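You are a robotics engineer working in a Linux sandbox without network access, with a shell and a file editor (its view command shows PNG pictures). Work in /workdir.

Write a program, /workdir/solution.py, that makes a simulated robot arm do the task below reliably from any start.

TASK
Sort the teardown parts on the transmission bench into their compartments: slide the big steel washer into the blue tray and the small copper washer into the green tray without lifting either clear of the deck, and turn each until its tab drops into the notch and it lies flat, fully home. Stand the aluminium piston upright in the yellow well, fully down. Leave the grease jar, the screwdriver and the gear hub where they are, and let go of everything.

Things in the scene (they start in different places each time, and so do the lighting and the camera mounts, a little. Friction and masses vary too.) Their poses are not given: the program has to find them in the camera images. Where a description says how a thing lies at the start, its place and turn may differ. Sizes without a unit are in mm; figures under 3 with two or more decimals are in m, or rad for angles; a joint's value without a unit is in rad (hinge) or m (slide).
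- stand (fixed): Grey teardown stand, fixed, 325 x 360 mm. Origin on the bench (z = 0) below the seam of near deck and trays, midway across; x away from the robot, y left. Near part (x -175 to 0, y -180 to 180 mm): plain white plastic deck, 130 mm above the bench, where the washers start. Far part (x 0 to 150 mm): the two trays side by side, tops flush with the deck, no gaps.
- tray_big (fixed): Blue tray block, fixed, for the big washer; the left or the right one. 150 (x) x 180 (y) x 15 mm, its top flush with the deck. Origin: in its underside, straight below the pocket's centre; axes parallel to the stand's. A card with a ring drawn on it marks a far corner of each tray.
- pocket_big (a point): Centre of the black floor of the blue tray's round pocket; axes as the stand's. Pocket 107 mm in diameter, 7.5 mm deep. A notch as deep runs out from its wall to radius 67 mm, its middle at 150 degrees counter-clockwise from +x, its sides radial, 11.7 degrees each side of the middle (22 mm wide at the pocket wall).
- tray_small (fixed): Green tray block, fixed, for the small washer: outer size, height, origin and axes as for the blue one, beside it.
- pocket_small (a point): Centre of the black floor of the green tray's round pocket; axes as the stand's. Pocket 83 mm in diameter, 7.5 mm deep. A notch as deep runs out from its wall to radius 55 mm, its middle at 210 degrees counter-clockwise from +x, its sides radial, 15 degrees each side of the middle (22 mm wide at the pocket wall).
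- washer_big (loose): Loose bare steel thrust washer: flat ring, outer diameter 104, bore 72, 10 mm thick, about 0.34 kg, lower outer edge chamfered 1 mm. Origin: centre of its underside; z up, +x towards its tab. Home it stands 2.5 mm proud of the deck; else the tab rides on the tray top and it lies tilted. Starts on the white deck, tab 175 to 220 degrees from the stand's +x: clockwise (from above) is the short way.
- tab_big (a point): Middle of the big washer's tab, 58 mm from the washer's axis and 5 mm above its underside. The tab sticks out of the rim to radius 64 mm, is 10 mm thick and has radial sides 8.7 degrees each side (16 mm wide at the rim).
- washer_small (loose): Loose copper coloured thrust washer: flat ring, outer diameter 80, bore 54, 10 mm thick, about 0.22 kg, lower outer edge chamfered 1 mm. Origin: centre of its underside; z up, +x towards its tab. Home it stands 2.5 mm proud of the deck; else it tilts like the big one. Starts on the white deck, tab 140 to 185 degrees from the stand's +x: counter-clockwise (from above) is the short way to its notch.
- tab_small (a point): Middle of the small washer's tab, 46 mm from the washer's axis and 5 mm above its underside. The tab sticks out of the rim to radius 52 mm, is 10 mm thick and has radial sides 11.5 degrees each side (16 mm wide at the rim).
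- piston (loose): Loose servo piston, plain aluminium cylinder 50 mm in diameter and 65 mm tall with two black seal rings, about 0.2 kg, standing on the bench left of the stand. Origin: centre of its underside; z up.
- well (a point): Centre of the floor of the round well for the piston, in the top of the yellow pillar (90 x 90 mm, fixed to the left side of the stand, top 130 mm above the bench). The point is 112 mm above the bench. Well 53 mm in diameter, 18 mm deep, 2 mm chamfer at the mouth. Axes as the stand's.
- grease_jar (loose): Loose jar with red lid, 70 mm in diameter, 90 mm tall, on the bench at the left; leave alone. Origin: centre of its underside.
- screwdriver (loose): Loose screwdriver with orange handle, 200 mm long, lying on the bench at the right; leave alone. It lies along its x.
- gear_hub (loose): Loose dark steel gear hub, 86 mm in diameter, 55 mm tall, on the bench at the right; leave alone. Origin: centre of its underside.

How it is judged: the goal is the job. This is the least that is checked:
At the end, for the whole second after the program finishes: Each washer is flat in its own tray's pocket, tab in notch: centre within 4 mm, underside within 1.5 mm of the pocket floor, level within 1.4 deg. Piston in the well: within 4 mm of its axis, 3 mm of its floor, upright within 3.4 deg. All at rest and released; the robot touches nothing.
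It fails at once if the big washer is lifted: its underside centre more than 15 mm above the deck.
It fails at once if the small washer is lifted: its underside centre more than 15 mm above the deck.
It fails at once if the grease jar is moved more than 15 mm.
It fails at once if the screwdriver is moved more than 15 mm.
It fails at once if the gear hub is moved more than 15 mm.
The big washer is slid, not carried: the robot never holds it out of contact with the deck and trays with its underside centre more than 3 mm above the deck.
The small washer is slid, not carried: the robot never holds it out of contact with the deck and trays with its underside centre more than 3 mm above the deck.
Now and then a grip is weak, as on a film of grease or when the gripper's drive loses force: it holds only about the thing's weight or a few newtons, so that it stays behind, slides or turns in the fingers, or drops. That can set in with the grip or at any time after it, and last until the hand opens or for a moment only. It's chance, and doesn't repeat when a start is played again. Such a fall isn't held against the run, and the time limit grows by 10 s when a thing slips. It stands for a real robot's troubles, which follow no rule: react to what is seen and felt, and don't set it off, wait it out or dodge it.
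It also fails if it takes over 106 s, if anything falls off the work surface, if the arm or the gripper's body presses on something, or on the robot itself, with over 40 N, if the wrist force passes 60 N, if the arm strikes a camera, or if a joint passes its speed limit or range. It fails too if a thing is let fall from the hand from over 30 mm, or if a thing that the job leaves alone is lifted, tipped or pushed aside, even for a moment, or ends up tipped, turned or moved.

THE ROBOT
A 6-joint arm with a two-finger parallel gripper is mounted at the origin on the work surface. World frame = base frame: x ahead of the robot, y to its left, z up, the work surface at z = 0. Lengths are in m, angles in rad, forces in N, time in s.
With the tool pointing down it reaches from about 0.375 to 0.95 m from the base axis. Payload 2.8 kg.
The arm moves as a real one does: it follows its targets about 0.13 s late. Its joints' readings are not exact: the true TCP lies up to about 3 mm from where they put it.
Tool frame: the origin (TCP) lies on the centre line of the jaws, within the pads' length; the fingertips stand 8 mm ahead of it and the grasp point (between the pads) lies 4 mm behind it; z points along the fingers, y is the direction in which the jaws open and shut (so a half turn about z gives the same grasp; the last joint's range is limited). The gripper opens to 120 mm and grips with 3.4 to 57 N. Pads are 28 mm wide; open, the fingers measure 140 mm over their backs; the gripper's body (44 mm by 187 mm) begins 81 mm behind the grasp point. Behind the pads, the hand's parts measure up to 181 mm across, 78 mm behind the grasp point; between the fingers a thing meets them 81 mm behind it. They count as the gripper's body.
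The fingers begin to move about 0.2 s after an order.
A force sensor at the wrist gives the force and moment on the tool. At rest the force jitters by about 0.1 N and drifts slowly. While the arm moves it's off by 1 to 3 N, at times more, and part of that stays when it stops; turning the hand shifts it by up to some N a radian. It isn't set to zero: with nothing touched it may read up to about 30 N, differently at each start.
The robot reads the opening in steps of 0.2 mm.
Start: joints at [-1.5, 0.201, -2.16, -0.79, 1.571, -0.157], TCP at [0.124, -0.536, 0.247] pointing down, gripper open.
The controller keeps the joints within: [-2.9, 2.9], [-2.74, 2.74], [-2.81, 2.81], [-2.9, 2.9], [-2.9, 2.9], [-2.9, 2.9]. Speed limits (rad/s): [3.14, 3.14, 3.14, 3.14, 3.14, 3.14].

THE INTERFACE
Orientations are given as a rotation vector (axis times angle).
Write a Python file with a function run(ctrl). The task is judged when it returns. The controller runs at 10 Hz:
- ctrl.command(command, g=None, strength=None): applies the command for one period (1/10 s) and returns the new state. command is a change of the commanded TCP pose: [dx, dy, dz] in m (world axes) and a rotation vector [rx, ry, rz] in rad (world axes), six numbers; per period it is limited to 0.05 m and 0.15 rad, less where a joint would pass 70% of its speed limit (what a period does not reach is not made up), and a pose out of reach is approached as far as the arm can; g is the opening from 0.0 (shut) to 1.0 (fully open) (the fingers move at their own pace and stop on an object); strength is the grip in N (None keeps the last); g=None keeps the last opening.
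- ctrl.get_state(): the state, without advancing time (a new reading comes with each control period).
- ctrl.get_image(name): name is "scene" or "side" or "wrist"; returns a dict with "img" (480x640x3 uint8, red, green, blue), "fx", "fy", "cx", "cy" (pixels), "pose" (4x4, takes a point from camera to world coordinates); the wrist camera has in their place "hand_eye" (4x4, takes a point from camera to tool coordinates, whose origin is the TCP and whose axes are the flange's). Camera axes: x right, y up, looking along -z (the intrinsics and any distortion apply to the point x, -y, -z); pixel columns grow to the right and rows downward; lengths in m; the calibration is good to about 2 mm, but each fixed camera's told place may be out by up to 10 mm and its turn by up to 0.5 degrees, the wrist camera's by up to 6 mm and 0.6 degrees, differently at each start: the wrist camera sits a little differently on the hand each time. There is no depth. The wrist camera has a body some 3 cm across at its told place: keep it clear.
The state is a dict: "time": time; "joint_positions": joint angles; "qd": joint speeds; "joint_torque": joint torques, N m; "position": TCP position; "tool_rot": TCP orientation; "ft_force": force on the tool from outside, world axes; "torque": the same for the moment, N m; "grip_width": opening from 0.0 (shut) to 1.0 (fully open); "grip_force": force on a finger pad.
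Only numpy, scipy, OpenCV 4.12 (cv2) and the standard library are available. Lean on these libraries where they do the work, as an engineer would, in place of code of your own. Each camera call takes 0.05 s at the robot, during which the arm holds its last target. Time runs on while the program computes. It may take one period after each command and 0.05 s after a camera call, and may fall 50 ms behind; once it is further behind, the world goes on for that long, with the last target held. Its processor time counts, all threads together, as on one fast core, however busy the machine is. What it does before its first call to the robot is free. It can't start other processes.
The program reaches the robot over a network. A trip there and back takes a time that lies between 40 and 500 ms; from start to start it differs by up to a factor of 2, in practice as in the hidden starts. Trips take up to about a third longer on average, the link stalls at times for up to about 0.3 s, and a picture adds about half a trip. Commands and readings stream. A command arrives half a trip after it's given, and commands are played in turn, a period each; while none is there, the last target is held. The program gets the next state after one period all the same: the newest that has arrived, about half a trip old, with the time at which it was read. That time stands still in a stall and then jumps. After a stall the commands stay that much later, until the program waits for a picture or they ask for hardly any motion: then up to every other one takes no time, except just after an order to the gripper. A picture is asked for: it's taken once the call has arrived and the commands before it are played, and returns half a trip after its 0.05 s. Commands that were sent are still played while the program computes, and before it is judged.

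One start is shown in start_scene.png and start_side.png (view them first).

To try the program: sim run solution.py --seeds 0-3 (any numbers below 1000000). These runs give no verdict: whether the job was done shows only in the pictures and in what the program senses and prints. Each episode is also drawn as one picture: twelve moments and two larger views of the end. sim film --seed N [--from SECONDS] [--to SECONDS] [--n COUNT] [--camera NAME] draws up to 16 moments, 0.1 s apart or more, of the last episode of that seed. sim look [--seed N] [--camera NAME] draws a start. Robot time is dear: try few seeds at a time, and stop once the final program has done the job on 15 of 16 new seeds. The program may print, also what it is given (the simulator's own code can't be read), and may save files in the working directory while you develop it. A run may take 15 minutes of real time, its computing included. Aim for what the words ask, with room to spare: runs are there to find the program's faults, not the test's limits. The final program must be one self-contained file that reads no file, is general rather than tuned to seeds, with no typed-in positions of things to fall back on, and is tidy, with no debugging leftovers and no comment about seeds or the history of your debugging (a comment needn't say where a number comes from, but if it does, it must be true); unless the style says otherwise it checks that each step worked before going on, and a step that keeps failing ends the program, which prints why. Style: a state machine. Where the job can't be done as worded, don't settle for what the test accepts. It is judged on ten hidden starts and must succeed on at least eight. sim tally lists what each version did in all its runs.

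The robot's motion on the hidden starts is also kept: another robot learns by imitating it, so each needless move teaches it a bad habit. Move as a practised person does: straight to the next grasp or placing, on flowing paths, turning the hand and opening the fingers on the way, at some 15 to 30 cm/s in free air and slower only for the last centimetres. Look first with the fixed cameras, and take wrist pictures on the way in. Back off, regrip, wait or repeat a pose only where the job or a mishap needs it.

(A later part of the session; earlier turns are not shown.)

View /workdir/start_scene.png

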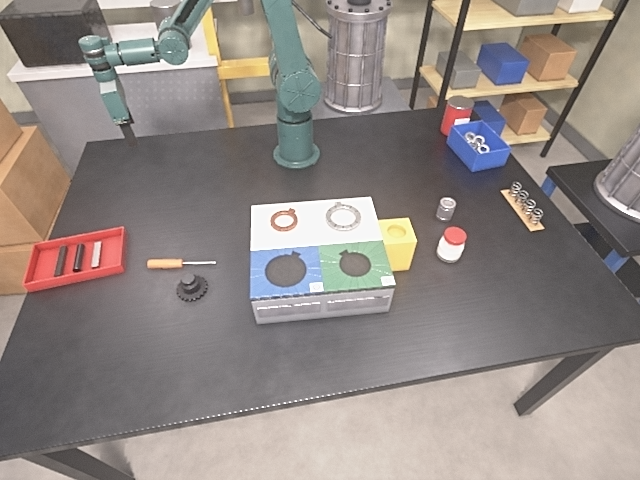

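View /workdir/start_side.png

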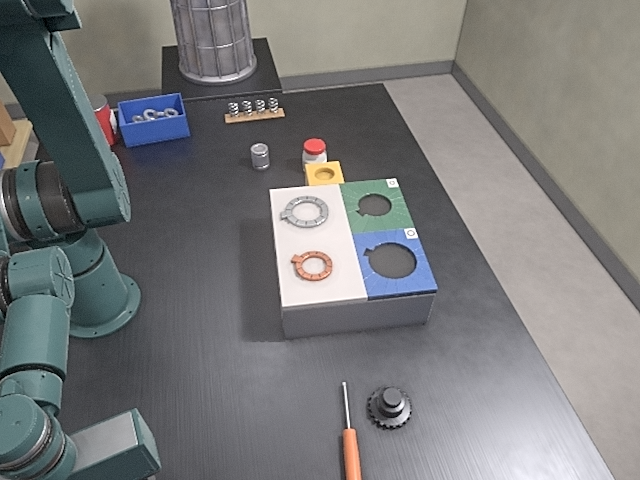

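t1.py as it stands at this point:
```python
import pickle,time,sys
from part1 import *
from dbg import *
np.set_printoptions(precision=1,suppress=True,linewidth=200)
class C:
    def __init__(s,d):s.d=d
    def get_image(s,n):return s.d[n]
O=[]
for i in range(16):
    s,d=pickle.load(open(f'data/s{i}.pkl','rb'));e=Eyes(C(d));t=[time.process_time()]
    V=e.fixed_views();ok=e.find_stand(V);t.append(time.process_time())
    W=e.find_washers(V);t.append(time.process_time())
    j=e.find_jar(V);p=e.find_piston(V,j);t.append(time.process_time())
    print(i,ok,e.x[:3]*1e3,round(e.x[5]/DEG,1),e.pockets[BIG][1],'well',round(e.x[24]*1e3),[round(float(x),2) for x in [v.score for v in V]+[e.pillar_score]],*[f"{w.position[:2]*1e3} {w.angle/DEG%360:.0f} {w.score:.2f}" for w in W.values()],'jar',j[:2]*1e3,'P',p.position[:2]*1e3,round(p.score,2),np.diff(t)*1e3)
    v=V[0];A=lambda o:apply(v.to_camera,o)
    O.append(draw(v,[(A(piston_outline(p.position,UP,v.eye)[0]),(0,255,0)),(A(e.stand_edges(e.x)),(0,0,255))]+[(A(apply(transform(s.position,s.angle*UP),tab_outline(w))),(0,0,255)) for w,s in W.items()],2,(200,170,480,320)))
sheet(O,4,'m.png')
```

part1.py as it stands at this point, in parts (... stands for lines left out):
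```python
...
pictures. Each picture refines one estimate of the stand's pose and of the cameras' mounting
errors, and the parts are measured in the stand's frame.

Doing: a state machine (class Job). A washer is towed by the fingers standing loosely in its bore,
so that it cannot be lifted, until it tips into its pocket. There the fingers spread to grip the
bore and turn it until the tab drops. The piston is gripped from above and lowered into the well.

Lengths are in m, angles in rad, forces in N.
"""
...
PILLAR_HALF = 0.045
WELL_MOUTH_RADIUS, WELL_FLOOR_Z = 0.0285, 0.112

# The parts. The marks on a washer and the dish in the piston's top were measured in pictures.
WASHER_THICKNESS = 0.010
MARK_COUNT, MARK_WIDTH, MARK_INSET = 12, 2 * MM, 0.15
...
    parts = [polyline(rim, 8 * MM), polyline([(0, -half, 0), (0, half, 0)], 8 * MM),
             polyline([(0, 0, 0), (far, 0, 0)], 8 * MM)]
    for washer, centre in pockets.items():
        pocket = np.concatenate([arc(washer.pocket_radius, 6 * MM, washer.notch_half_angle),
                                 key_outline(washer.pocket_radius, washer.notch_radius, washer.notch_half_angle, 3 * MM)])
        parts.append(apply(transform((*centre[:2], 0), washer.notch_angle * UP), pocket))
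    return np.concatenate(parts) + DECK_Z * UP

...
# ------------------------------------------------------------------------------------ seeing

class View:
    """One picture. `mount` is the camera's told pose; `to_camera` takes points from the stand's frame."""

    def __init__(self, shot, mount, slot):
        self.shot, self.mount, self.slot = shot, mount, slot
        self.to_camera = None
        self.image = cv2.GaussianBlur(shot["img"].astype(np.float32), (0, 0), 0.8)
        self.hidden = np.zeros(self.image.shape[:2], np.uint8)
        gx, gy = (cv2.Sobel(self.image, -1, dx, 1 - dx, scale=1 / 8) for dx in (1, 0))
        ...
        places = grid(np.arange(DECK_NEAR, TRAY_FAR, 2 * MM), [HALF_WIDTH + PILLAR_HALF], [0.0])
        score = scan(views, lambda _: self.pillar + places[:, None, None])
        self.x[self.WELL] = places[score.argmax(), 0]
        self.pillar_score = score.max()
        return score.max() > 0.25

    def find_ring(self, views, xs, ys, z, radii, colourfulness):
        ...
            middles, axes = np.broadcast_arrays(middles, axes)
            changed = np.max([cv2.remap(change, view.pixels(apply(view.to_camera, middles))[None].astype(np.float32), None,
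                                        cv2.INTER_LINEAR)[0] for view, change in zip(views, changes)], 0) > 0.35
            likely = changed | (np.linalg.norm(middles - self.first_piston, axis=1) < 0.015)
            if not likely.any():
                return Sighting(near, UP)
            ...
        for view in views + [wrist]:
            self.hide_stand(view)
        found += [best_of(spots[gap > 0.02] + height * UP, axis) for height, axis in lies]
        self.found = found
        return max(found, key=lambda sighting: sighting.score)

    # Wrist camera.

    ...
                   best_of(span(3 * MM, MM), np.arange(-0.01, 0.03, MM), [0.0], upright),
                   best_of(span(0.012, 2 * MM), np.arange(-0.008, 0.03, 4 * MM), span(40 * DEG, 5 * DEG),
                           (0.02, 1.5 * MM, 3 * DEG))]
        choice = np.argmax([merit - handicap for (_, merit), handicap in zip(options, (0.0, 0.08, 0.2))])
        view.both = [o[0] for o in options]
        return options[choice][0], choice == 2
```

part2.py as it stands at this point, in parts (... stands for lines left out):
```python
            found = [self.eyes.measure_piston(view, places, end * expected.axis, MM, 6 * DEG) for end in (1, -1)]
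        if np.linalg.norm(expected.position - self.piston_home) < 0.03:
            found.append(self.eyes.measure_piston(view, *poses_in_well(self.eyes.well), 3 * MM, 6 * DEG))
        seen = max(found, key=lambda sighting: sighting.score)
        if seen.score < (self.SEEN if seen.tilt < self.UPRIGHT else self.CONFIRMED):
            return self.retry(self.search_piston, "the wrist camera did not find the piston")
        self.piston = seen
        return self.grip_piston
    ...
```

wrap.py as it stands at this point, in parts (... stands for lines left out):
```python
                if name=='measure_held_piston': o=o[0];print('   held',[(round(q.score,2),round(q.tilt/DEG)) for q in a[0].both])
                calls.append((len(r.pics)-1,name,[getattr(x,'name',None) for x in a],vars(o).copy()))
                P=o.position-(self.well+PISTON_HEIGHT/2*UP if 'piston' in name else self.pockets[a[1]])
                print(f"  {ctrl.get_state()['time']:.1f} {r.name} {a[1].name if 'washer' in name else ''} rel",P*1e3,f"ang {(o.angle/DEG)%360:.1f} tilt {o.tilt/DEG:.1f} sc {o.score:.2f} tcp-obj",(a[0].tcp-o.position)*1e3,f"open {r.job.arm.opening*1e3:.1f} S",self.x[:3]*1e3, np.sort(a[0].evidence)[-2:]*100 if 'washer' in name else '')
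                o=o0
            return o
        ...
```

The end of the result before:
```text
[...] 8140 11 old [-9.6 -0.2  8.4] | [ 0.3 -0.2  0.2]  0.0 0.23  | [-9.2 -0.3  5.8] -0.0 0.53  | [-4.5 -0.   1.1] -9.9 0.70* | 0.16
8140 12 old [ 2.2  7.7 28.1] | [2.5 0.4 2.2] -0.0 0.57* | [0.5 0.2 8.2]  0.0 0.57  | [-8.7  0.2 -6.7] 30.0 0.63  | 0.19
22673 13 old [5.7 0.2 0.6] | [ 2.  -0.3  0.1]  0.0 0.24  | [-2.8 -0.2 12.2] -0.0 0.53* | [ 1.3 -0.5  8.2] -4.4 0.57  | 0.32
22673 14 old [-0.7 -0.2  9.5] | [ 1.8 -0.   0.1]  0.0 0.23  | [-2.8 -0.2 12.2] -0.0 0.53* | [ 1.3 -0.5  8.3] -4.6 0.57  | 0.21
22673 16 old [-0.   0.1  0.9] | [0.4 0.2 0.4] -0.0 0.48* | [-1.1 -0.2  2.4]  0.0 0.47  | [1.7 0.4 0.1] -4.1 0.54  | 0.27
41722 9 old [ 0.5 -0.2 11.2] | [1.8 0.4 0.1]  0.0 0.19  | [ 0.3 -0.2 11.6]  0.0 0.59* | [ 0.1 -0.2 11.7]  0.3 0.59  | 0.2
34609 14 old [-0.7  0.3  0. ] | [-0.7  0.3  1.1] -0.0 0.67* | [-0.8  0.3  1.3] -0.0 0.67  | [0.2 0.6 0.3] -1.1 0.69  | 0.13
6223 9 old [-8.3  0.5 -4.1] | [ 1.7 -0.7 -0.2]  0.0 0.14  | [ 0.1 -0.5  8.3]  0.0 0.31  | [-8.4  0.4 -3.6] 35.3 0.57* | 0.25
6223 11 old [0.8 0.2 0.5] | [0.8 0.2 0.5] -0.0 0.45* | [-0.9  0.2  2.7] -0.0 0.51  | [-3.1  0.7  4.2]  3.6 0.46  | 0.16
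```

```bash
cd /workdir && cp part1.py p1_dbg.py && python3 - <<'E'
s=open('part1.py').read()
def rep(a,b):
    global s
    assert s.count(a)==1,a
    s=s.replace(a,b)
import re
rep("(0.0, 0.08, 0.2)","(0.0, 0.08, 0.17)")
s=re.sub(r"        view\.(last|both) = .*\n","",s)
rep("        self.found = found\n","");rep("        self.pillar_score = score.max()\n","")
rep("""        seen = max(found, key=lambda sighting: sighting.score)
        return seen
""","""        return max(found, key=lambda sighting: sighting.score)
""")
rep("""Doing: a state machine (class Job). A washer is towed by the fingers standing loosely in its bore,
so that it cannot be lifted, until it tips into its pocket. There the fingers spread to grip the
bore and turn it until the tab drops. The piston is gripped from above and lowered into the well.
""","""Doing: a state machine (class Job). A washer is towed by the fingers standing in its bore. They rock
it back a little, its trailing rim on the deck, to ease its leading rim over the seam, and then go
loose so that it can tip into its pocket. There they spread to grip the bore and turn it until the
tab drops. The piston is gripped from above and lowered into the well.
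""")
rep("# The parts. The marks on a washer and the dish in the piston's top were measured in pictures.","# The parts. A washer's marks and the piston's seals, dish and rounded edge are as they look in pictures.")
rep("""    \"\"\"One picture. `mount` is the camera's told pose; `to_camera` takes points from the stand's frame.\"\"\"
""","""    \"\"\"One picture. `mount` is the camera's told pose and `slot` the place of its errors in the estimate.\"\"\"
""")
rep("""        self.to_camera = None
        self.image""","""        self.to_camera = None           # takes points from the stand's frame
        self.score = 0.0                # how well the stand's edges fit
        self.state = self.tcp = None    # of a wrist picture: the robot's state, and the TCP in the stand's frame
        self.image""")
open('part1.py','w').write(s)
E
sed -i "s/;print('   held'.*both\])$//; s/, np.sort(a\[0\].evidence)\[-2:\]\*100 if 'washer' in name else '')/)/" wrap.py; grep -n "held\|evidence" wrap.py
cat part1.py part2.py > solution.py; awk 'length>120{print FILENAME":"FNR": "$0}' part1.py part2.py; python3 -m pyflakes solution.py; for n in $(grep -oE "\b[A-Za-z_][A-Za-z_0-9]+\b" solution.py | sort | uniq -c | awk '$1==1{print $2}'); do grep -nE "def $n\b|^ *([A-Z_]+, )*$n(, [A-Z_]+)* =|self\.$n =" solution.py; done
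```

```text
28:                if name=='measure_held_piston': o=o[0]
35:    for n in('wrist_view','measure_washer','measure_piston','measure_held_piston'):wrapm(n)
part1.py:179:     mark = polyline([(inner, -half, 0), (outer, -half, 0), (outer, half, 0), (inner, half, 0), (inner, -half, 0)], 3 * MM)
part1.py:200:                                  key_outline(washer.pocket_radius, washer.notch_radius, washer.notch_half_angle, 3 * MM)])
part1.py:243:     sides = np.concatenate([polyline([(0, y, -half), (0, y, half)], 1.5 * step) for y in (-PISTON_RADIUS, PISTON_RADIUS)])
part1.py:509:         places = grid(np.arange(DECK_NEAR + BIG.bore, -BIG.bore / 2, 4 * MM), span(HALF_WIDTH - BIG.bore, 4 * MM), [DECK_Z])
part1.py:510:         big, _ = self.place_rims(views, BIG, places[np.linalg.norm(places[:, :2] - small, axis=1) > BIG.radius + SMALL.radius])
part1.py:533:                                       (0, JAR_RADIUS), lambda red, green, blue: (red - green - 2 * abs(green - blue)) / 40)
part1.py:547:         places = grid(np.arange(-0.42, 0.25, 6 * MM), np.arange(HALF_WIDTH + PISTON_RADIUS, 0.65, 6 * MM), [PISTON_HEIGHT / 2])
part1.py:550:         places = (places[np.argsort(score)[-40:], None] + grid(span(2 * MM, 2 * MM), span(2 * MM, 2 * MM), [0.0])).reshape(-1, 3)
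part1.py:573:             changed = np.max([cv2.remap(change, view.pixels(apply(view.to_camera, middles))[None].astype(np.float32), None,
part1.py:579:             rough = scan(views + [wrist], lambda view: piston_outline(middles, axes, view.eye, 12 * MM), 1.2).argsort()[-8:]
part1.py:653:             place, _ = self.place_rims([view], washer, around(np.r_[expected.position[:2], DECK_Z - depth], reach, 1.5 * MM))
part1.py:654:             x = np.r_[place, tilt, self.best_turn([view], marks, place, expected.angle + span(MARK_PITCH / 2, 1.5 * DEG))]
part1.py:665:         ring_colour, tab_colour = view.colours(apply(to_camera(x), radii[:, None, None] * heading(turns) + WASHER_THICKNESS * UP))
part2.py:95:         self.sent_position, self.sent_rotation = self.sent_position + move, Rotation.from_rotvec(turn) * self.sent_rotation
part2.py:200:     return np.min([4 * points[:, 2], box_distance(points, *STAND_BOX), box_distance(points, *pillar_box(well)), from_jar])
part2.py:290:         poses = [hand_pose(np.r_[seen.position[:2], z], share * wrap(seen.angle + np.pi / 2)) for share in np.linspace(1, 0, 30)]
part2.py:352:         arrived = self.arm.follow(path, slow_end(path, 0.018, 0.04, np.where(abs(rim) < 0.012, 0.1, 0.16)), watch=set_fingers)
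part2.py:362:         """Turn the washer about its `centre` while bringing that to the middle of the pocket; `grip` is the TCP's place."""
part2.py:392:         path = self.turning_path(wrap(washer.notch_angle - seen.angle), seen.position + WASHER_THICKNESS / 2 * seen.axis,
part2.py:439:             options = np.vstack([grid([0.012, 0.018], [towards + halves * np.pi], leans * (-1) ** halves) for halves in range(-2, 3)])
part2.py:531:         goal = self.upright_pose(self.piston_home - 0.5 * MM * UP - self.SINKING_DRIFT * self.outward(start[:3]), start[3], self.arm.position)
part2.py:535:         speeds = np.interp(path[:, 2] - mouth, [-0.010, -0.006, 0.003, 0.010, 0.03], [0.03, 0.02, 0.02, 0.05, Arm.CRUISE])
part2.py:559:         seen = self.eyes.measure_piston(self.look(), around(self.piston_home, 3 * MM, 1.5 * MM, np.arange(-0.002, 0.02, 2 * MM)),
part2.py:576:         left_behind = self.piston.position[2] < DECK_Z and np.linalg.norm(self.arm.position - self.piston.position) < 0.09
part2.py:577:         return self.retry(self.approach_piston if left_behind else self.search_piston, "the piston slipped from the fingers")
part2.py:583:         self.arm.follow(self.arm.route(raised(hand_pose(start[:3], start[3]), self.SEARCH_Z), self.LOOK_Z), limit=np.inf)
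part2.py:593:         """Stand a piston that sits badly in the fingers on the empty deck, feeling for it, to take it anew from above."""
52:FINGER_HALF_WIDTH, FINGER_THICKNESS, FINGER_LENGTH = 0.014, 0.010, 0.090
```

```bash
cd /workdir && python3 - <<'E'
def rep(a,b):
    global s
    assert s.count(a)==1,a
    s=s.replace(a,b)
s=open('part1.py').read()
rep("FINGER_HALF_WIDTH, FINGER_THICKNESS, FINGER_LENGTH = 0.014, 0.010, 0.090","FINGER_HALF_WIDTH, FINGER_THICKNESS = 0.014, 0.010")
rep("    mark = polyline([(inner, -half, 0), (outer, -half, 0), (outer, half, 0), (inner, half, 0), (inner, -half, 0)], 3 * MM)",
"    corners = [(inner, -half, 0), (outer, -half, 0), (outer, half, 0), (inner, half, 0)]\n    mark = polyline(corners + corners[:1], 3 * MM)")
rep("""        pocket = np.concatenate([arc(washer.pocket_radius, 6 * MM, washer.notch_half_angle),
                                 key_outline(washer.pocket_radius, washer.notch_radius, washer.notch_half_angle, 3 * MM)])
""","""        notch = key_outline(washer.pocket_radius, washer.notch_radius, washer.notch_half_angle, 3 * MM)
        pocket = np.concatenate([arc(washer.pocket_radius, 6 * MM, washer.notch_half_angle), notch])
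""")
rep("1.5 * step) for y in (-PISTON_RADIUS, PISTON_RADIUS)])","1.5 * step)\n                            for y in (-PISTON_RADIUS, PISTON_RADIUS)])")
rep("""-BIG.bore / 2, 4 * MM), span(HALF_WIDTH - BIG.bore, 4 * MM), [DECK_Z])
        big, _ = self.place_rims(views, BIG, places[np.linalg.norm(places[:, :2] - small, axis=1) > BIG.radius + SMALL.radius])
""","""-BIG.bore / 2, 4 * MM),
                      span(HALF_WIDTH - BIG.bore, 4 * MM), [DECK_Z])
        apart = np.linalg.norm(places[:, :2] - small, axis=1) > BIG.radius + SMALL.radius
        big, _ = self.place_rims(views, BIG, places[apart])
""")
rep("(0, JAR_RADIUS), lambda red","(0, JAR_RADIUS),\n                                      lambda red")
rep("0.65, 6 * MM), [PISTON_HEIGHT / 2])","0.65, 6 * MM),\n                      [PISTON_HEIGHT / 2])")
rep("grid(span(2 * MM, 2 * MM), span(2 * MM, 2 * MM), [0.0])).reshape","around(0.0, 2 * MM, 2 * MM)).reshape")
a=s.index("            changed = np.max([cv2.remap");b=s.index("            likely = changed")
s=s[:a]+"""            pixels = [view.pixels(apply(view.to_camera, middles))[None].astype(np.float32) for view in views]
            changed = np.max([cv2.remap(change, at, None, cv2.INTER_LINEAR)[0]
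                              for change, at in zip(changes, pixels)], 0) > 0.35
"""+s[b:]
rep("""view.eye, 12 * MM), 1.2).argsort()[-8:]
            shifts = around(0.0, 4 * MM, 2 * MM)
            middles, axes = (middles[rough, None] + shifts).reshape(-1, 3), np.repeat(axes[rough], len(shifts), 0)""","""view.eye, 12 * MM), 1.2)
            best, shifts = rough.argsort()[-8:], around(0.0, 4 * MM, 2 * MM)
            middles, axes = (middles[best, None] + shifts).reshape(-1, 3), np.repeat(axes[best], len(shifts), 0)""")
rep("""            place, _ = self.place_rims([view], washer, around(np.r_[expected.position[:2], DECK_Z - depth], reach, 1.5 * MM))
            x = np.r_[place, tilt, self.best_turn([view], marks, place, expected.angle + span(MARK_PITCH / 2, 1.5 * DEG))]
""","""            places = around(np.r_[expected.position[:2], DECK_Z - depth], reach, 1.5 * MM)
            place, _ = self.place_rims([view], washer, places)
            angle = self.best_turn([view], marks, place, expected.angle + span(MARK_PITCH / 2, 1.5 * DEG))
            x = np.r_[place, tilt, angle]
""")
rep("""        ring_colour, tab_colour = view.colours(apply(to_camera(x), radii[:, None, None] * heading(turns) + WASHER_THICKNESS * UP))
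""","""        spots = radii[:, None, None] * heading(turns) + WASHER_THICKNESS * UP
        ring_colour, tab_colour = view.colours(apply(to_camera(x), spots))
""")
open('part1.py','w').write(s)
s=open('part2.py').read()
rep("        self.sent_position, self.sent_rotation = self.sent_position + move, Rotation.from_rotvec(turn) * self.sent_rotation","        self.sent_position = self.sent_position + move\n        self.sent_rotation = Rotation.from_rotvec(turn) * self.sent_rotation")
rep("    return np.min([4 * points[:, 2], box_distance(points, *STAND_BOX), box_distance(points, *pillar_box(well)), from_jar])","    from_boxes = [box_distance(points, *box) for box in (STAND_BOX, pillar_box(well))]\n    return np.min([4 * points[:, 2], from_jar, *from_boxes])")
rep("        poses = [hand_pose(np.r_[seen.position[:2], z], share * wrap(seen.angle + np.pi / 2)) for share in np.linspace(1, 0, 30)]","        poses = [hand_pose(np.r_[seen.position[:2], z], yaw) for yaw in np.linspace(wrap(seen.angle + np.pi / 2), 0, 30)]".replace("z], yaw) for","z], yaw)\n                 for"))
rep("        arrived = self.arm.follow(path, slow_end(path, 0.018, 0.04, np.where(abs(rim) < 0.012, 0.1, 0.16)), watch=set_fingers)","        speeds = slow_end(path, 0.018, 0.04, np.where(abs(rim) < 0.012, 0.1, 0.16))\n        arrived = self.arm.follow(path, speeds, watch=set_fingers)")
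rep("Turn the washer about its `centre` while bringing that to the middle of the pocket; `grip` is the TCP's place.","Turn the washer about its `centre` and bring that to the pocket's middle; `grip` is the TCP's place.")
rep("""        path = self.turning_path(wrap(washer.notch_angle - seen.angle), seen.position + WASHER_THICKNESS / 2 * seen.axis,
                                 self.arm.position)""","""        centre = seen.position + WASHER_THICKNESS / 2 * seen.axis
        path = self.turning_path(wrap(washer.notch_angle - seen.angle), centre, self.arm.position)""")
rep("leans * (-1) ** halves) for halves","leans * (-1) ** halves)\n                                 for halves")
rep("        goal = self.upright_pose(self.piston_home - 0.5 * MM * UP - self.SINKING_DRIFT * self.outward(start[:3]), start[3], self.arm.position)","        middle = self.piston_home - 0.5 * MM * UP - self.SINKING_DRIFT * self.outward(start[:3])\n        goal = self.upright_pose(middle, start[3], self.arm.position)")
rep("0.010, 0.03], [0.03,","0.010, 0.03],\n                           [0.03,")
rep("""        seen = self.eyes.measure_piston(self.look(), around(self.piston_home, 3 * MM, 1.5 * MM, np.arange(-0.002, 0.02, 2 * MM)),
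                                        UP, 2 * MM)""","""        places = around(self.piston_home, 3 * MM, 1.5 * MM, np.arange(-0.002, 0.02, 2 * MM))
        seen = self.eyes.measure_piston(self.look(), places, UP, 2 * MM)""")
rep("""        left_behind = self.piston.position[2] < DECK_Z and np.linalg.norm(self.arm.position - self.piston.position) < 0.09
        return self.retry(self.approach_piston if left_behind else self.search_piston, "the piston slipped from the fingers")""","""        place = self.piston.position
        left_behind = place[2] < DECK_Z and np.linalg.norm(self.arm.position - place) < 0.09
        state = self.approach_piston if left_behind else self.search_piston
        return self.retry(state, "the piston slipped from the fingers")""")
rep("        self.arm.follow(self.arm.route(raised(hand_pose(start[:3], start[3]), self.SEARCH_Z), self.LOOK_Z), limit=np.inf)","        goal = raised(hand_pose(start[:3], start[3]), self.SEARCH_Z)\n        self.arm.follow(self.arm.route(goal, self.LOOK_Z), limit=np.inf)")
rep("Stand a piston that sits badly in the fingers on the empty deck, feeling for it, to take it anew from above.","Set a piston that sits badly in the fingers down on the empty deck, by feel, to take it anew from above.")
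open('part2.py','w').write(s)
E
cat part1.py part2.py > solution.py; awk 'length>120{print FNR": "$0}' solution.py; python3 -m py_compile solution.py && python3 t1.py | cut -c1-200 | awk '{print $1,$2,$(NF-6),$(NF-5),$(NF-4),$(NF-3)}' 2>&1 | head -3; sed -n '/^class Job/,$p' solution.py
```

```text
class Job:
    """The state machine. Each state does one step, checks it, and returns the next state."""

    TRIES = 4
    GLIMPSED, SEEN, CONFIRMED = 0.15, 0.35, 0.5     # scores that a sighting must reach
    UPRIGHT = 4 * DEG

    # Heights of the TCP.
    CLEAR_Z = DECK_Z + 0.045
    LOOK_Z = DECK_Z + 0.065
    SEARCH_Z = DECK_Z + 0.16
    TOW_Z = DECK_Z + FINGERTIP + 3.5 * MM
    TURN_Z = DECK_Z + FINGERTIP - 1.5 * MM
    HOME_Z = DECK_Z + FINGERTIP - 4.5 * MM
    CARRY_Z = DECK_Z + FINGERTIP + PISTON_HEIGHT + 5 * MM   # clears the stand even if the piston slides down

    ENTRY_PLAY, TOW_PLAY, GRIP_PLAY = 5 * MM, 0.3 * MM, -8 * MM
    ROCK, ROCK_RISE, PAST_SEAM = 2.5 * DEG, 1.6 * MM, 8 * MM
    LAST_TURN = 10 * DEG
    WASHER_GRIP, PISTON_GRIP = 10.0, 20.0
    PISTON_OPENING = 0.076
    SINKING_DRIFT = 0.8 * MM                    # the arm creeps outwards by this while it goes down slowly

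    def __init__(self, ctrl):
        self.eyes = Eyes(ctrl)
        self.arm = Arm(ctrl, self.eyes)
        self.setbacks = Counter()
        self.washers, self.to_do = {}, []
        self.piston = self.jar = None

    def run(self):
        state = self.survey
        while state:
            state = state()

    def retry(self, state, reason):
        self.setbacks[reason] += 1
        if self.setbacks[reason] >= self.TRIES:
            raise Failure(f"{reason}, {self.TRIES} times")
        print(f"Trying again: {reason}.")
        return state

    def look(self, settle=3):
        """A wrist picture, once the arm has caught up with its commands."""
        self.arm.hold(settle)
        parts = [drum(seen.position, washer.radius + 3 * MM, WASHER_THICKNESS) for washer, seen in self.washers.items()]
        if self.piston.position[2] > DECK_Z:
            parts.append(drum(self.piston.position - PISTON_HEIGHT / 2 * UP, PISTON_RADIUS, PISTON_HEIGHT))
        view = self.eyes.wrist_view(parts)
        self.arm.take_stock(view.state)
        return view

    def survey(self):
        """Find everything with the fixed cameras, and choose the order that makes the shorter way."""
        views = self.eyes.fixed_views()
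        if not self.eyes.find_stand(views):
            return self.retry(self.survey, "the stand was not found")
        self.washers = self.eyes.find_washers(views)
        if min(seen.score for seen in self.washers.values()) < self.GLIMPSED:
            return self.retry(self.survey, "a washer was not found")
        self.jar = self.eyes.find_jar(views)
        if self.jar is None:
            return self.retry(self.survey, "the jar, which the hand must keep clear of, was not found")
        self.piston = self.eyes.find_piston(views, self.jar)
        if self.piston.score < self.GLIMPSED:
            return self.retry(self.survey, "the piston was not found")

        def way(order):
            stops = [self.arm.pose[:3]]
            for washer in order:
                stops += [self.washers[washer].position, self.eyes.pockets[washer]]
            return np.linalg.norm(np.diff(stops + [self.piston.position], axis=0), axis=1).sum()

        self.to_do = min([BIG, SMALL], [SMALL, BIG], key=way)
        return self.approach_washer

    # The washers.

    @property
    def washer(self):
        return self.to_do[0]

    def over_washer(self, z):
        """The hand over the washer's centre, turned so that the camera sees the tab beside the fingers."""
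        seen = self.washers[self.washer]
        poses = [hand_pose(np.r_[seen.position[:2], z], yaw)
                 for yaw in np.linspace(wrap(seen.angle + np.pi / 2), 0, 30)]
        return next(filter(self.arm.can_reach, poses), poses[0])

    def move_over_deck(self, goal, opening):
        """Go to a pose above the deck, setting the fingers once they are out of the parts."""
        def set_fingers():
            if self.arm.pose[2] > DECK_Z + 0.025:
                self.arm.fingers(opening)

        return self.arm.follow(self.arm.route(goal, max(goal[2], self.LOOK_Z)), watch=set_fingers)

    def approach_washer(self):
        washer = self.washer
        if not self.move_over_deck(self.over_washer(self.LOOK_Z), bore_opening(washer, self.ENTRY_PLAY)):
            return self.retry(self.approach_washer, "the hand met something on the way to a washer")
        view = self.look()
        expected = self.washers[washer]
        on_deck = expected.position[0] < TRAY_FAR / 3
        seen = self.eyes.measure_washer(view, washer, expected, 0.021, level=on_deck)
        if view.score < self.SEEN or seen.score < self.SEEN:
            return self.retry(self.approach_washer, f"the wrist camera did not find the {washer.name}")
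        self.washers[washer] = seen
        return self.enter_bore

    def sinking(self, place):
        """How far, from 0 to 1, the fingers have gone down with a washer at that place (x, y) into its pocket."""
        left = np.linalg.norm(place - self.eyes.pockets[self.washer][:2], axis=-1)
        return np.interp(left, [4 * MM, self.washer.pocket_radius - self.washer.bore], [1, 0])

    def enter_bore(self):
        sunk = self.sinking(self.washers[self.washer].position[:2])
        goal = self.over_washer(self.TOW_Z * (1 - sunk) + self.TURN_Z * sunk)
        path = bezier(self.arm.pose, raised(goal, self.CLEAR_Z), goal)
        if not self.arm.follow(path, slow_end(path, 0.012, 0.06, Arm.CRUISE), limit=12):
            return self.retry(self.approach_washer, f"the fingers missed the bore of the {self.washer.name}")
        return self.tow_washer

    def tow_washer(self):
        """Slide the washer to its pocket.

        Its leading rim would catch at the seam, so up to there the fingers grip the bore and rock the washer
        back on to its trailing rim. Then they go loose, and sink with the washer as it tips into the pocket.
        """
        washer, pocket = self.washer, self.eyes.pockets[self.washer]
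        other = SMALL if washer is BIG else BIG
        obstacles = (washer_discs(other, self.washers[other].position, self.washers[other].angle)
                     + washer_discs(other, self.eyes.pockets[other], other.notch_angle))
        track = plan_tow(washer, self.washers[washer], pocket, obstacles)
        rim = track[:, 0] + washer.radius
        path = np.tile(self.arm.pose, (len(track), 1))
        path[:, :2] = track
        rocked = np.interp(np.linalg.norm(track - track[0], axis=1), [0, 0.025], [0, 1]) * (rim[0] < self.PAST_SEAM)
        sunk = self.sinking(track)
        path[:, 2] = (self.TOW_Z + rocked * self.ROCK_RISE) * (1 - sunk) + self.TURN_Z * sunk
        path[:, 5] = self.ROCK * rocked * np.interp(rim - self.PAST_SEAM, [0.005, 0.06], [1, 0])

        def set_fingers():
            grip = self.arm.pose[0] + washer.radius < self.PAST_SEAM
            self.arm.fingers(bore_opening(washer, self.GRIP_PLAY if grip else self.TOW_PLAY), self.WASHER_GRIP)

        set_fingers()
        self.arm.hold(2)
        speeds = slow_end(path, 0.018, 0.04, np.where(abs(rim) < 0.012, 0.1, 0.16))
        arrived = self.arm.follow(path, speeds, watch=set_fingers)
        self.washers[washer].position = np.r_[self.arm.pose[:2], DECK_Z]
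        return self.turn_washer if arrived else self.leave_bore(f"the {washer.name} caught on the way")

    def leave_bore(self, reason):
        self.arm.fingers(bore_opening(self.washer, self.ENTRY_PLAY))
        self.arm.hold(4)
        return self.retry(self.approach_washer, reason)

    def turning_path(self, turn, centre, grip):
        """Turn the washer about its `centre` and bring that to the pocket's middle; `grip` is the TCP's place."""
        start, share = self.arm.pose, np.linspace(0, 1, 60)
        turn = next((part for part in turn * share[::-1] if self.arm.can_reach(start + (0, 0, 0, part, 0, 0))), 0.0)
        path = np.tile(start, (len(share), 1))
        lever = (grip - centre) * (1, 1, 0)
        shift = np.outer(share, self.eyes.pockets[self.washer] - centre)
        path[:, :2] += (shift + Rotation.from_rotvec(np.outer(share * turn, UP)).apply(lever) - lever)[:, :2]
        path[:, 3] += share * turn
        self.washers[self.washer].position[:2] = self.eyes.pockets[self.washer][:2]
        self.washers[self.washer].angle += turn
        return path

    def turn_washer(self):
        """With the fingers spread in the bore, turn the tab to just short of the notch and see how the washer lies."""
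        washer = self.washer
        turn = wrap(washer.notch_angle - self.washers[washer].angle)
        self.arm.fingers(bore_opening(washer, self.GRIP_PLAY))
        self.arm.hold(2)
        if abs(turn) > self.LAST_TURN:
            here = self.arm.pose[:3]
            self.arm.follow(self.turning_path(turn - np.sign(turn) * self.LAST_TURN, here, here))
        seen = self.eyes.measure_washer(self.look(), washer, self.washers[washer], 4.5 * MM, level=False)
        if seen.score < self.SEEN or abs(self.arm.opening - bore_opening(washer, 0.0)) > 6 * MM:
            return self.leave_bore(f"the {washer.name} is not on the fingers")
        self.washers[washer] = seen
        return self.seat_washer

    def seat_washer(self):
        """Turn the rest of the way and follow the tab down into the notch."""
        washer, seen = self.washer, self.washers[self.washer]
        centre = seen.position + WASHER_THICKNESS / 2 * seen.axis
        path = self.turning_path(wrap(washer.notch_angle - seen.angle), centre, self.arm.position)
        left = abs(path[:, 3] - path[-1, 3])
        path[1:, 2] = np.interp(left[1:], [0, 5 * DEG], [self.HOME_Z, self.TURN_Z])
        self.arm.follow(path, np.where(left < 5 * DEG, 0.045, Arm.CRUISE))
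        return self.check_washer

    def check_washer(self):
        """Let go, and see whether the washer lies home."""
        washer = self.washer
        self.arm.fingers(bore_opening(washer, self.ENTRY_PLAY))
        seen = self.eyes.measure_washer(self.look(4), washer, self.washers[washer], 4.5 * MM, level=False)
        if seen.score < self.SEEN:
            return self.leave_bore(f"the {washer.name} was not seen in its pocket")
        self.washers[washer] = seen
        offset = seen.position - self.eyes.pockets[washer]
        if (np.hypot(*offset[:2]) < 3 * MM and offset[2] < 2.5 * MM and seen.tilt < 2.3 * DEG
                and abs(wrap(seen.angle - washer.notch_angle)) < 6 * DEG):
            self.to_do.pop(0)
            return self.approach_washer if self.to_do else self.approach_piston
        self.arm.follow(bezier(self.arm.pose, self.over_washer(self.TURN_Z)))
        self.arm.fingers(bore_opening(washer, self.GRIP_PLAY))
        self.arm.hold(2)
        return self.retry(self.turn_washer, f"the {washer.name} is not home")

    # The piston.

    @property
    def piston_home(self):
        return self.eyes.well + PISTON_HEIGHT / 2 * UP

    def outward(self, point):
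        """The direction away from the robot's base at a point."""
        x, y, _ = apply(self.eyes.stand, point)
        return heading(np.arctan2(y, x) - self.eyes.stand_yaw)

    def plan_grasp(self):
        """The deepest grasp, with the least turning, that leaves the hand room.

        A fallen piston is taken with the hand leaning towards its top, so that leaning back stands it up.
        """
        piston, now, points = self.piston, self.arm.pose, hand_points(self.PISTON_OPENING)
        tilt, towards = np.arccos(piston.axis[2].clip(-1, 1)), np.arctan2(piston.axis[1], piston.axis[0])
        if piston.tilt < self.UPRIGHT:
            options = grid([0.010, 0.018, 0.026], now[3] + span(np.pi, 10 * DEG), [0.0])
        else:
            leans = tilt / 2 + span(10 * DEG, 10 * DEG)
            options = np.vstack([grid([0.012, 0.018], [towards + halves * np.pi], leans * (-1) ** halves)
                                 for halves in range(-2, 3)])
        best, best_merit = None, -np.inf
        for height, yaw, lean in options:
            pose = backed(hand_pose(piston.position + height * piston.axis, yaw, lean), GRASP_POINT)
            if self.arm.can_reach(pose):
                room = clearance(pose[:3] + hand_rotation(pose).apply(points), self.eyes.well, self.jar)
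                merit = 4 * min(room, 0.02) - height - 0.01 * abs(yaw - now[3]) - 0.05 * abs(abs(lean) - tilt / 2)
                if room > 4 * MM and merit > best_merit:
                    best, best_merit = pose, merit
        if best is None:
            raise Failure("there is no room to grip the piston where it is")
        return best

    def approach_piston(self):
        expected = self.piston
        hover = hand_pose(expected.position + 0.08 * UP, self.plan_grasp()[3])
        if not self.move_over_deck(raised(hover, self.CLEAR_Z), self.PISTON_OPENING):
            return self.retry(self.approach_piston, "the hand met something on the way to the piston")
        view, places = self.look(), around(expected.position, 0.024, 2 * MM)
        if expected.tilt < self.UPRIGHT:
            found = [self.eyes.measure_piston(view, places)]
        else:
            found = [self.eyes.measure_piston(view, places, end * expected.axis, MM, 6 * DEG) for end in (1, -1)]
        if np.linalg.norm(expected.position - self.piston_home) < 0.03:
            found.append(self.eyes.measure_piston(view, *poses_in_well(self.eyes.well), 3 * MM, 6 * DEG))
        seen = max(found, key=lambda sighting: sighting.score)
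        if seen.score < (self.SEEN if seen.tilt < self.UPRIGHT else self.CONFIRMED):
            return self.retry(self.search_piston, "the wrist camera did not find the piston")
        self.piston = seen
        return self.grip_piston

    def piston_gone(self):
        """Whether the opening is other than the piston's width."""
        return abs(self.arm.opening - 2 * PISTON_RADIUS) > 4 * MM

    def grip_piston(self):
        grasp = self.plan_grasp()
        path = bezier(self.arm.pose, raised(backed(grasp, 0.05), self.arm.pose[2] - 0.02), backed(grasp, 0.05), grasp)
        if not self.arm.follow(path, slow_end(path, 0.015, 0.08, Arm.CRUISE), limit=12):
            return self.retry(self.search_piston, "the hand met something on the way down to the piston")
        self.arm.fingers(0.0, self.PISTON_GRIP)
        for _ in range(15):
            self.arm.hold(1)
            if not self.piston_gone() and self.arm.state["grip_force"] > self.PISTON_GRIP / 2:
                return self.carry_piston if self.piston.tilt < self.UPRIGHT else self.stand_piston
        self.arm.fingers(self.PISTON_OPENING)
        self.arm.hold(4)
        return self.retry(self.approach_piston, "the fingers got no firm hold of the piston")

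    def upright_pose(self, middle, yaw, tcp):
        """The hand pose that holds the piston upright with its middle at `middle`; `tcp` is where the hand is now."""
        now, axis = self.arm.pose, self.piston.axis
        tilt = np.arctan2(axis @ heading(now[3]), axis[2]) if self.piston.tilt > self.UPRIGHT else 0.0
        goal = hand_pose(middle, yaw, now[4] - tilt)
        goal[:3] += (hand_rotation(goal) * hand_rotation(now).inv()).apply(tcp - self.piston.position)
        return goal

    def plan_placing(self, middle, tcp):
        """The upright pose at `middle` that is within reach with the least turning."""
        yaws = self.arm.pose[3] + np.array(sorted(span(np.pi, 10 * DEG), key=abs))
        goal = next(filter(self.arm.can_reach, (self.upright_pose(middle, yaw, tcp) for yaw in yaws)), None)
        if goal is None:
            raise Failure("the arm cannot reach the place for the piston")
        return goal

    def carry_piston(self):
        """Carry the piston to just short of the well, so that no joint has to reverse for the last correction."""
        start = self.arm.pose[:3]
        middle = np.r_[self.eyes.well[:2], self.CARRY_Z - (start[2] - self.piston.position[2])]
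        sideways = np.cross(UP, self.outward(middle))
        middle += 5 * MM * np.sign((start - middle) @ sideways) * sideways
        goal = self.plan_placing(middle, start)
        if not self.arm.follow(self.arm.route(goal, self.CARRY_Z), watch=self.piston_gone):
            return self.interrupted_carry()
        self.piston = Sighting(middle, UP)
        return self.sight_well

    def sight_well(self):
        """Over the well, see how the piston sits in the fingers: as it was gripped, or slid, or turned."""
        view = self.look(4)
        if self.piston_gone():
            return self.lost_piston
        expected = self.piston.position + view.tcp - self.arm.pose[:3]
        seen, askew = self.eyes.measure_held_piston(view, expected, self.arm.pose[3])
        if seen.score < self.SEEN:
            return self.retry(self.stand_piston, "the piston was not seen in the fingers")
        self.piston = seen
        return self.retry(self.stand_piston, "the piston sits askew in the fingers") if askew else self.insert_piston

    def insert_piston(self):
        """Lower the piston, slowest where its foot passes the mouth of the well, and feel that it goes down."""
        start = self.arm.pose
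        middle = self.piston_home - 0.5 * MM * UP - self.SINKING_DRIFT * self.outward(start[:3])
        goal = self.upright_pose(middle, start[3], self.arm.position)
        mouth = goal[2] + DECK_Z - WELL_FLOOR_Z
        above = raised(goal, mouth + 0.012)
        path = np.vstack([bezier(start, raised(above, start[2]), above), bezier(above, goal)])
        speeds = np.interp(path[:, 2] - mouth, [-0.010, -0.006, 0.003, 0.010, 0.03],
                           [0.03, 0.02, 0.02, 0.05, Arm.CRUISE])
        self.arm.follow(path, speeds, limit=4, readings=1, watch=self.piston_gone, arrive=4 * MM)
        if self.piston_gone():
            return self.lost_piston
        if max(self.arm.pose[2], self.arm.position[2]) > mouth - 6 * MM:
            back = raised(goal, start[2])
            self.arm.follow(bezier(self.arm.pose, back), limit=np.inf)
            self.piston = Sighting(self.piston_home + back[:3] - goal[:3], UP)
            reason = "the piston caught at the mouth of the well"
            return self.retry(self.stand_piston if self.setbacks[reason] == 1 else self.sight_well, reason)
        self.piston = Sighting(self.piston_home, UP)
        return self.release_piston

    def let_go(self):
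        self.arm.fingers(self.PISTON_OPENING)
        self.arm.hold(3)
        start = self.arm.pose
        self.arm.follow(bezier(start, backed(start, 0.06)), limit=np.inf)

    def release_piston(self):
        self.let_go()
        return self.check_piston

    def check_piston(self):
        places = around(self.piston_home, 3 * MM, 1.5 * MM, np.arange(-0.002, 0.02, 2 * MM))
        seen = self.eyes.measure_piston(self.look(), places, UP, 2 * MM)
        offset = seen.position - self.piston_home
        if seen.score > self.SEEN and np.hypot(*offset[:2]) < 4 * MM and offset[2] < 6 * MM:
            return None
        return self.retry(self.search_piston, "the piston does not stand in the well")

    # Mishaps with the piston.

    def interrupted_carry(self):
        if self.piston_gone():
            return self.lost_piston
        raise Failure("the piston met something unforeseen on its way")

    def lost_piston(self):
        """The piston left the fingers. If the hand has hardly left the place, it is likely to stand there still."""
        self.arm.fingers(self.PISTON_OPENING)
        place = self.piston.position
        left_behind = place[2] < DECK_Z and np.linalg.norm(self.arm.position - place) < 0.09
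        state = self.approach_piston if left_behind else self.search_piston
        return self.retry(state, "the piston slipped from the fingers")

    def search_piston(self):
        """Lift the hand out of the way and look for the piston with all the cameras."""
        self.arm.fingers(self.PISTON_OPENING)
        start = self.arm.pose
        goal = raised(hand_pose(start[:3], start[3]), self.SEARCH_Z)
        self.arm.follow(self.arm.route(goal, self.LOOK_Z), limit=np.inf)
        others = [drum(seen.position, washer.radius, WASHER_THICKNESS) for washer, seen in self.washers.items()]
        seen = self.eyes.find_fallen_piston(self.look(), start[:3], others + [drum(self.jar, JAR_RADIUS, JAR_HEIGHT)])
        if seen.score < 0.3 or np.linalg.norm((seen.position - self.jar)[:2]) < JAR_RADIUS + 0.015:
            return self.retry(self.search_piston, "the piston was not found after its fall")
        self.piston = seen
        in_well = seen.tilt < self.UPRIGHT and np.linalg.norm(seen.position - self.piston_home) < 8 * MM
        return self.check_piston if in_well else self.approach_piston

    def stand_piston(self):
        """Set a piston that sits badly in the fingers down on the empty deck, by feel, to take it anew from above."""
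        middle = np.array([DECK_NEAR / 2, HALF_WIDTH / 2, DECK_Z + PISTON_HEIGHT / 2])
        goal = self.plan_placing(middle, self.arm.pose[:3])
        above = raised(goal, max(self.CARRY_Z, goal[2] + 0.03))
        if not self.arm.follow(self.arm.route(above, above[2]), watch=self.piston_gone):
            return self.interrupted_carry()
        self.arm.hold(3)
        path = bezier(above, goal - (0, 0, 0.012, 0, 0, 0))
        self.arm.follow(path, slow_end(path, 0.028, 0.02, 0.05), limit=6, readings=1, arrive=3 * MM)
        self.let_go()
        self.piston = Sighting(middle, UP)
        return self.approach_piston


def run(ctrl):
    try:
        Job(ctrl).run()
        print("Done: both washers are home and the piston stands in its well.")
    except Failure as failure:
        print(f"Stopped: {failure}.")
Traceback (most recent call last):
  File "/workdir/t1.py", line 14, in <module>
    print(i,ok,e.x[:3]*1e3,round(e.x[5]/DEG,1),e.pockets[BIG][1],'well',round(e.x[24]*1e3),[round(float(x),2) for x in [v.score for v in V]+[e.pillar_score]],*[f"{w.position[:2]*1e3} {w.angle/DEG%360:.0f} {w.score:.2f}" for w in W.values()],'jar',j[:2]*1e3,'P',p.position[:2]*1e3,round(p.score,2),np.diff(t)*1e3)
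                                                                                                                                             ^^^^^^^^^^^^^^
AttributeError: 'Eyes' object has no attribute 'pillar_score'
```

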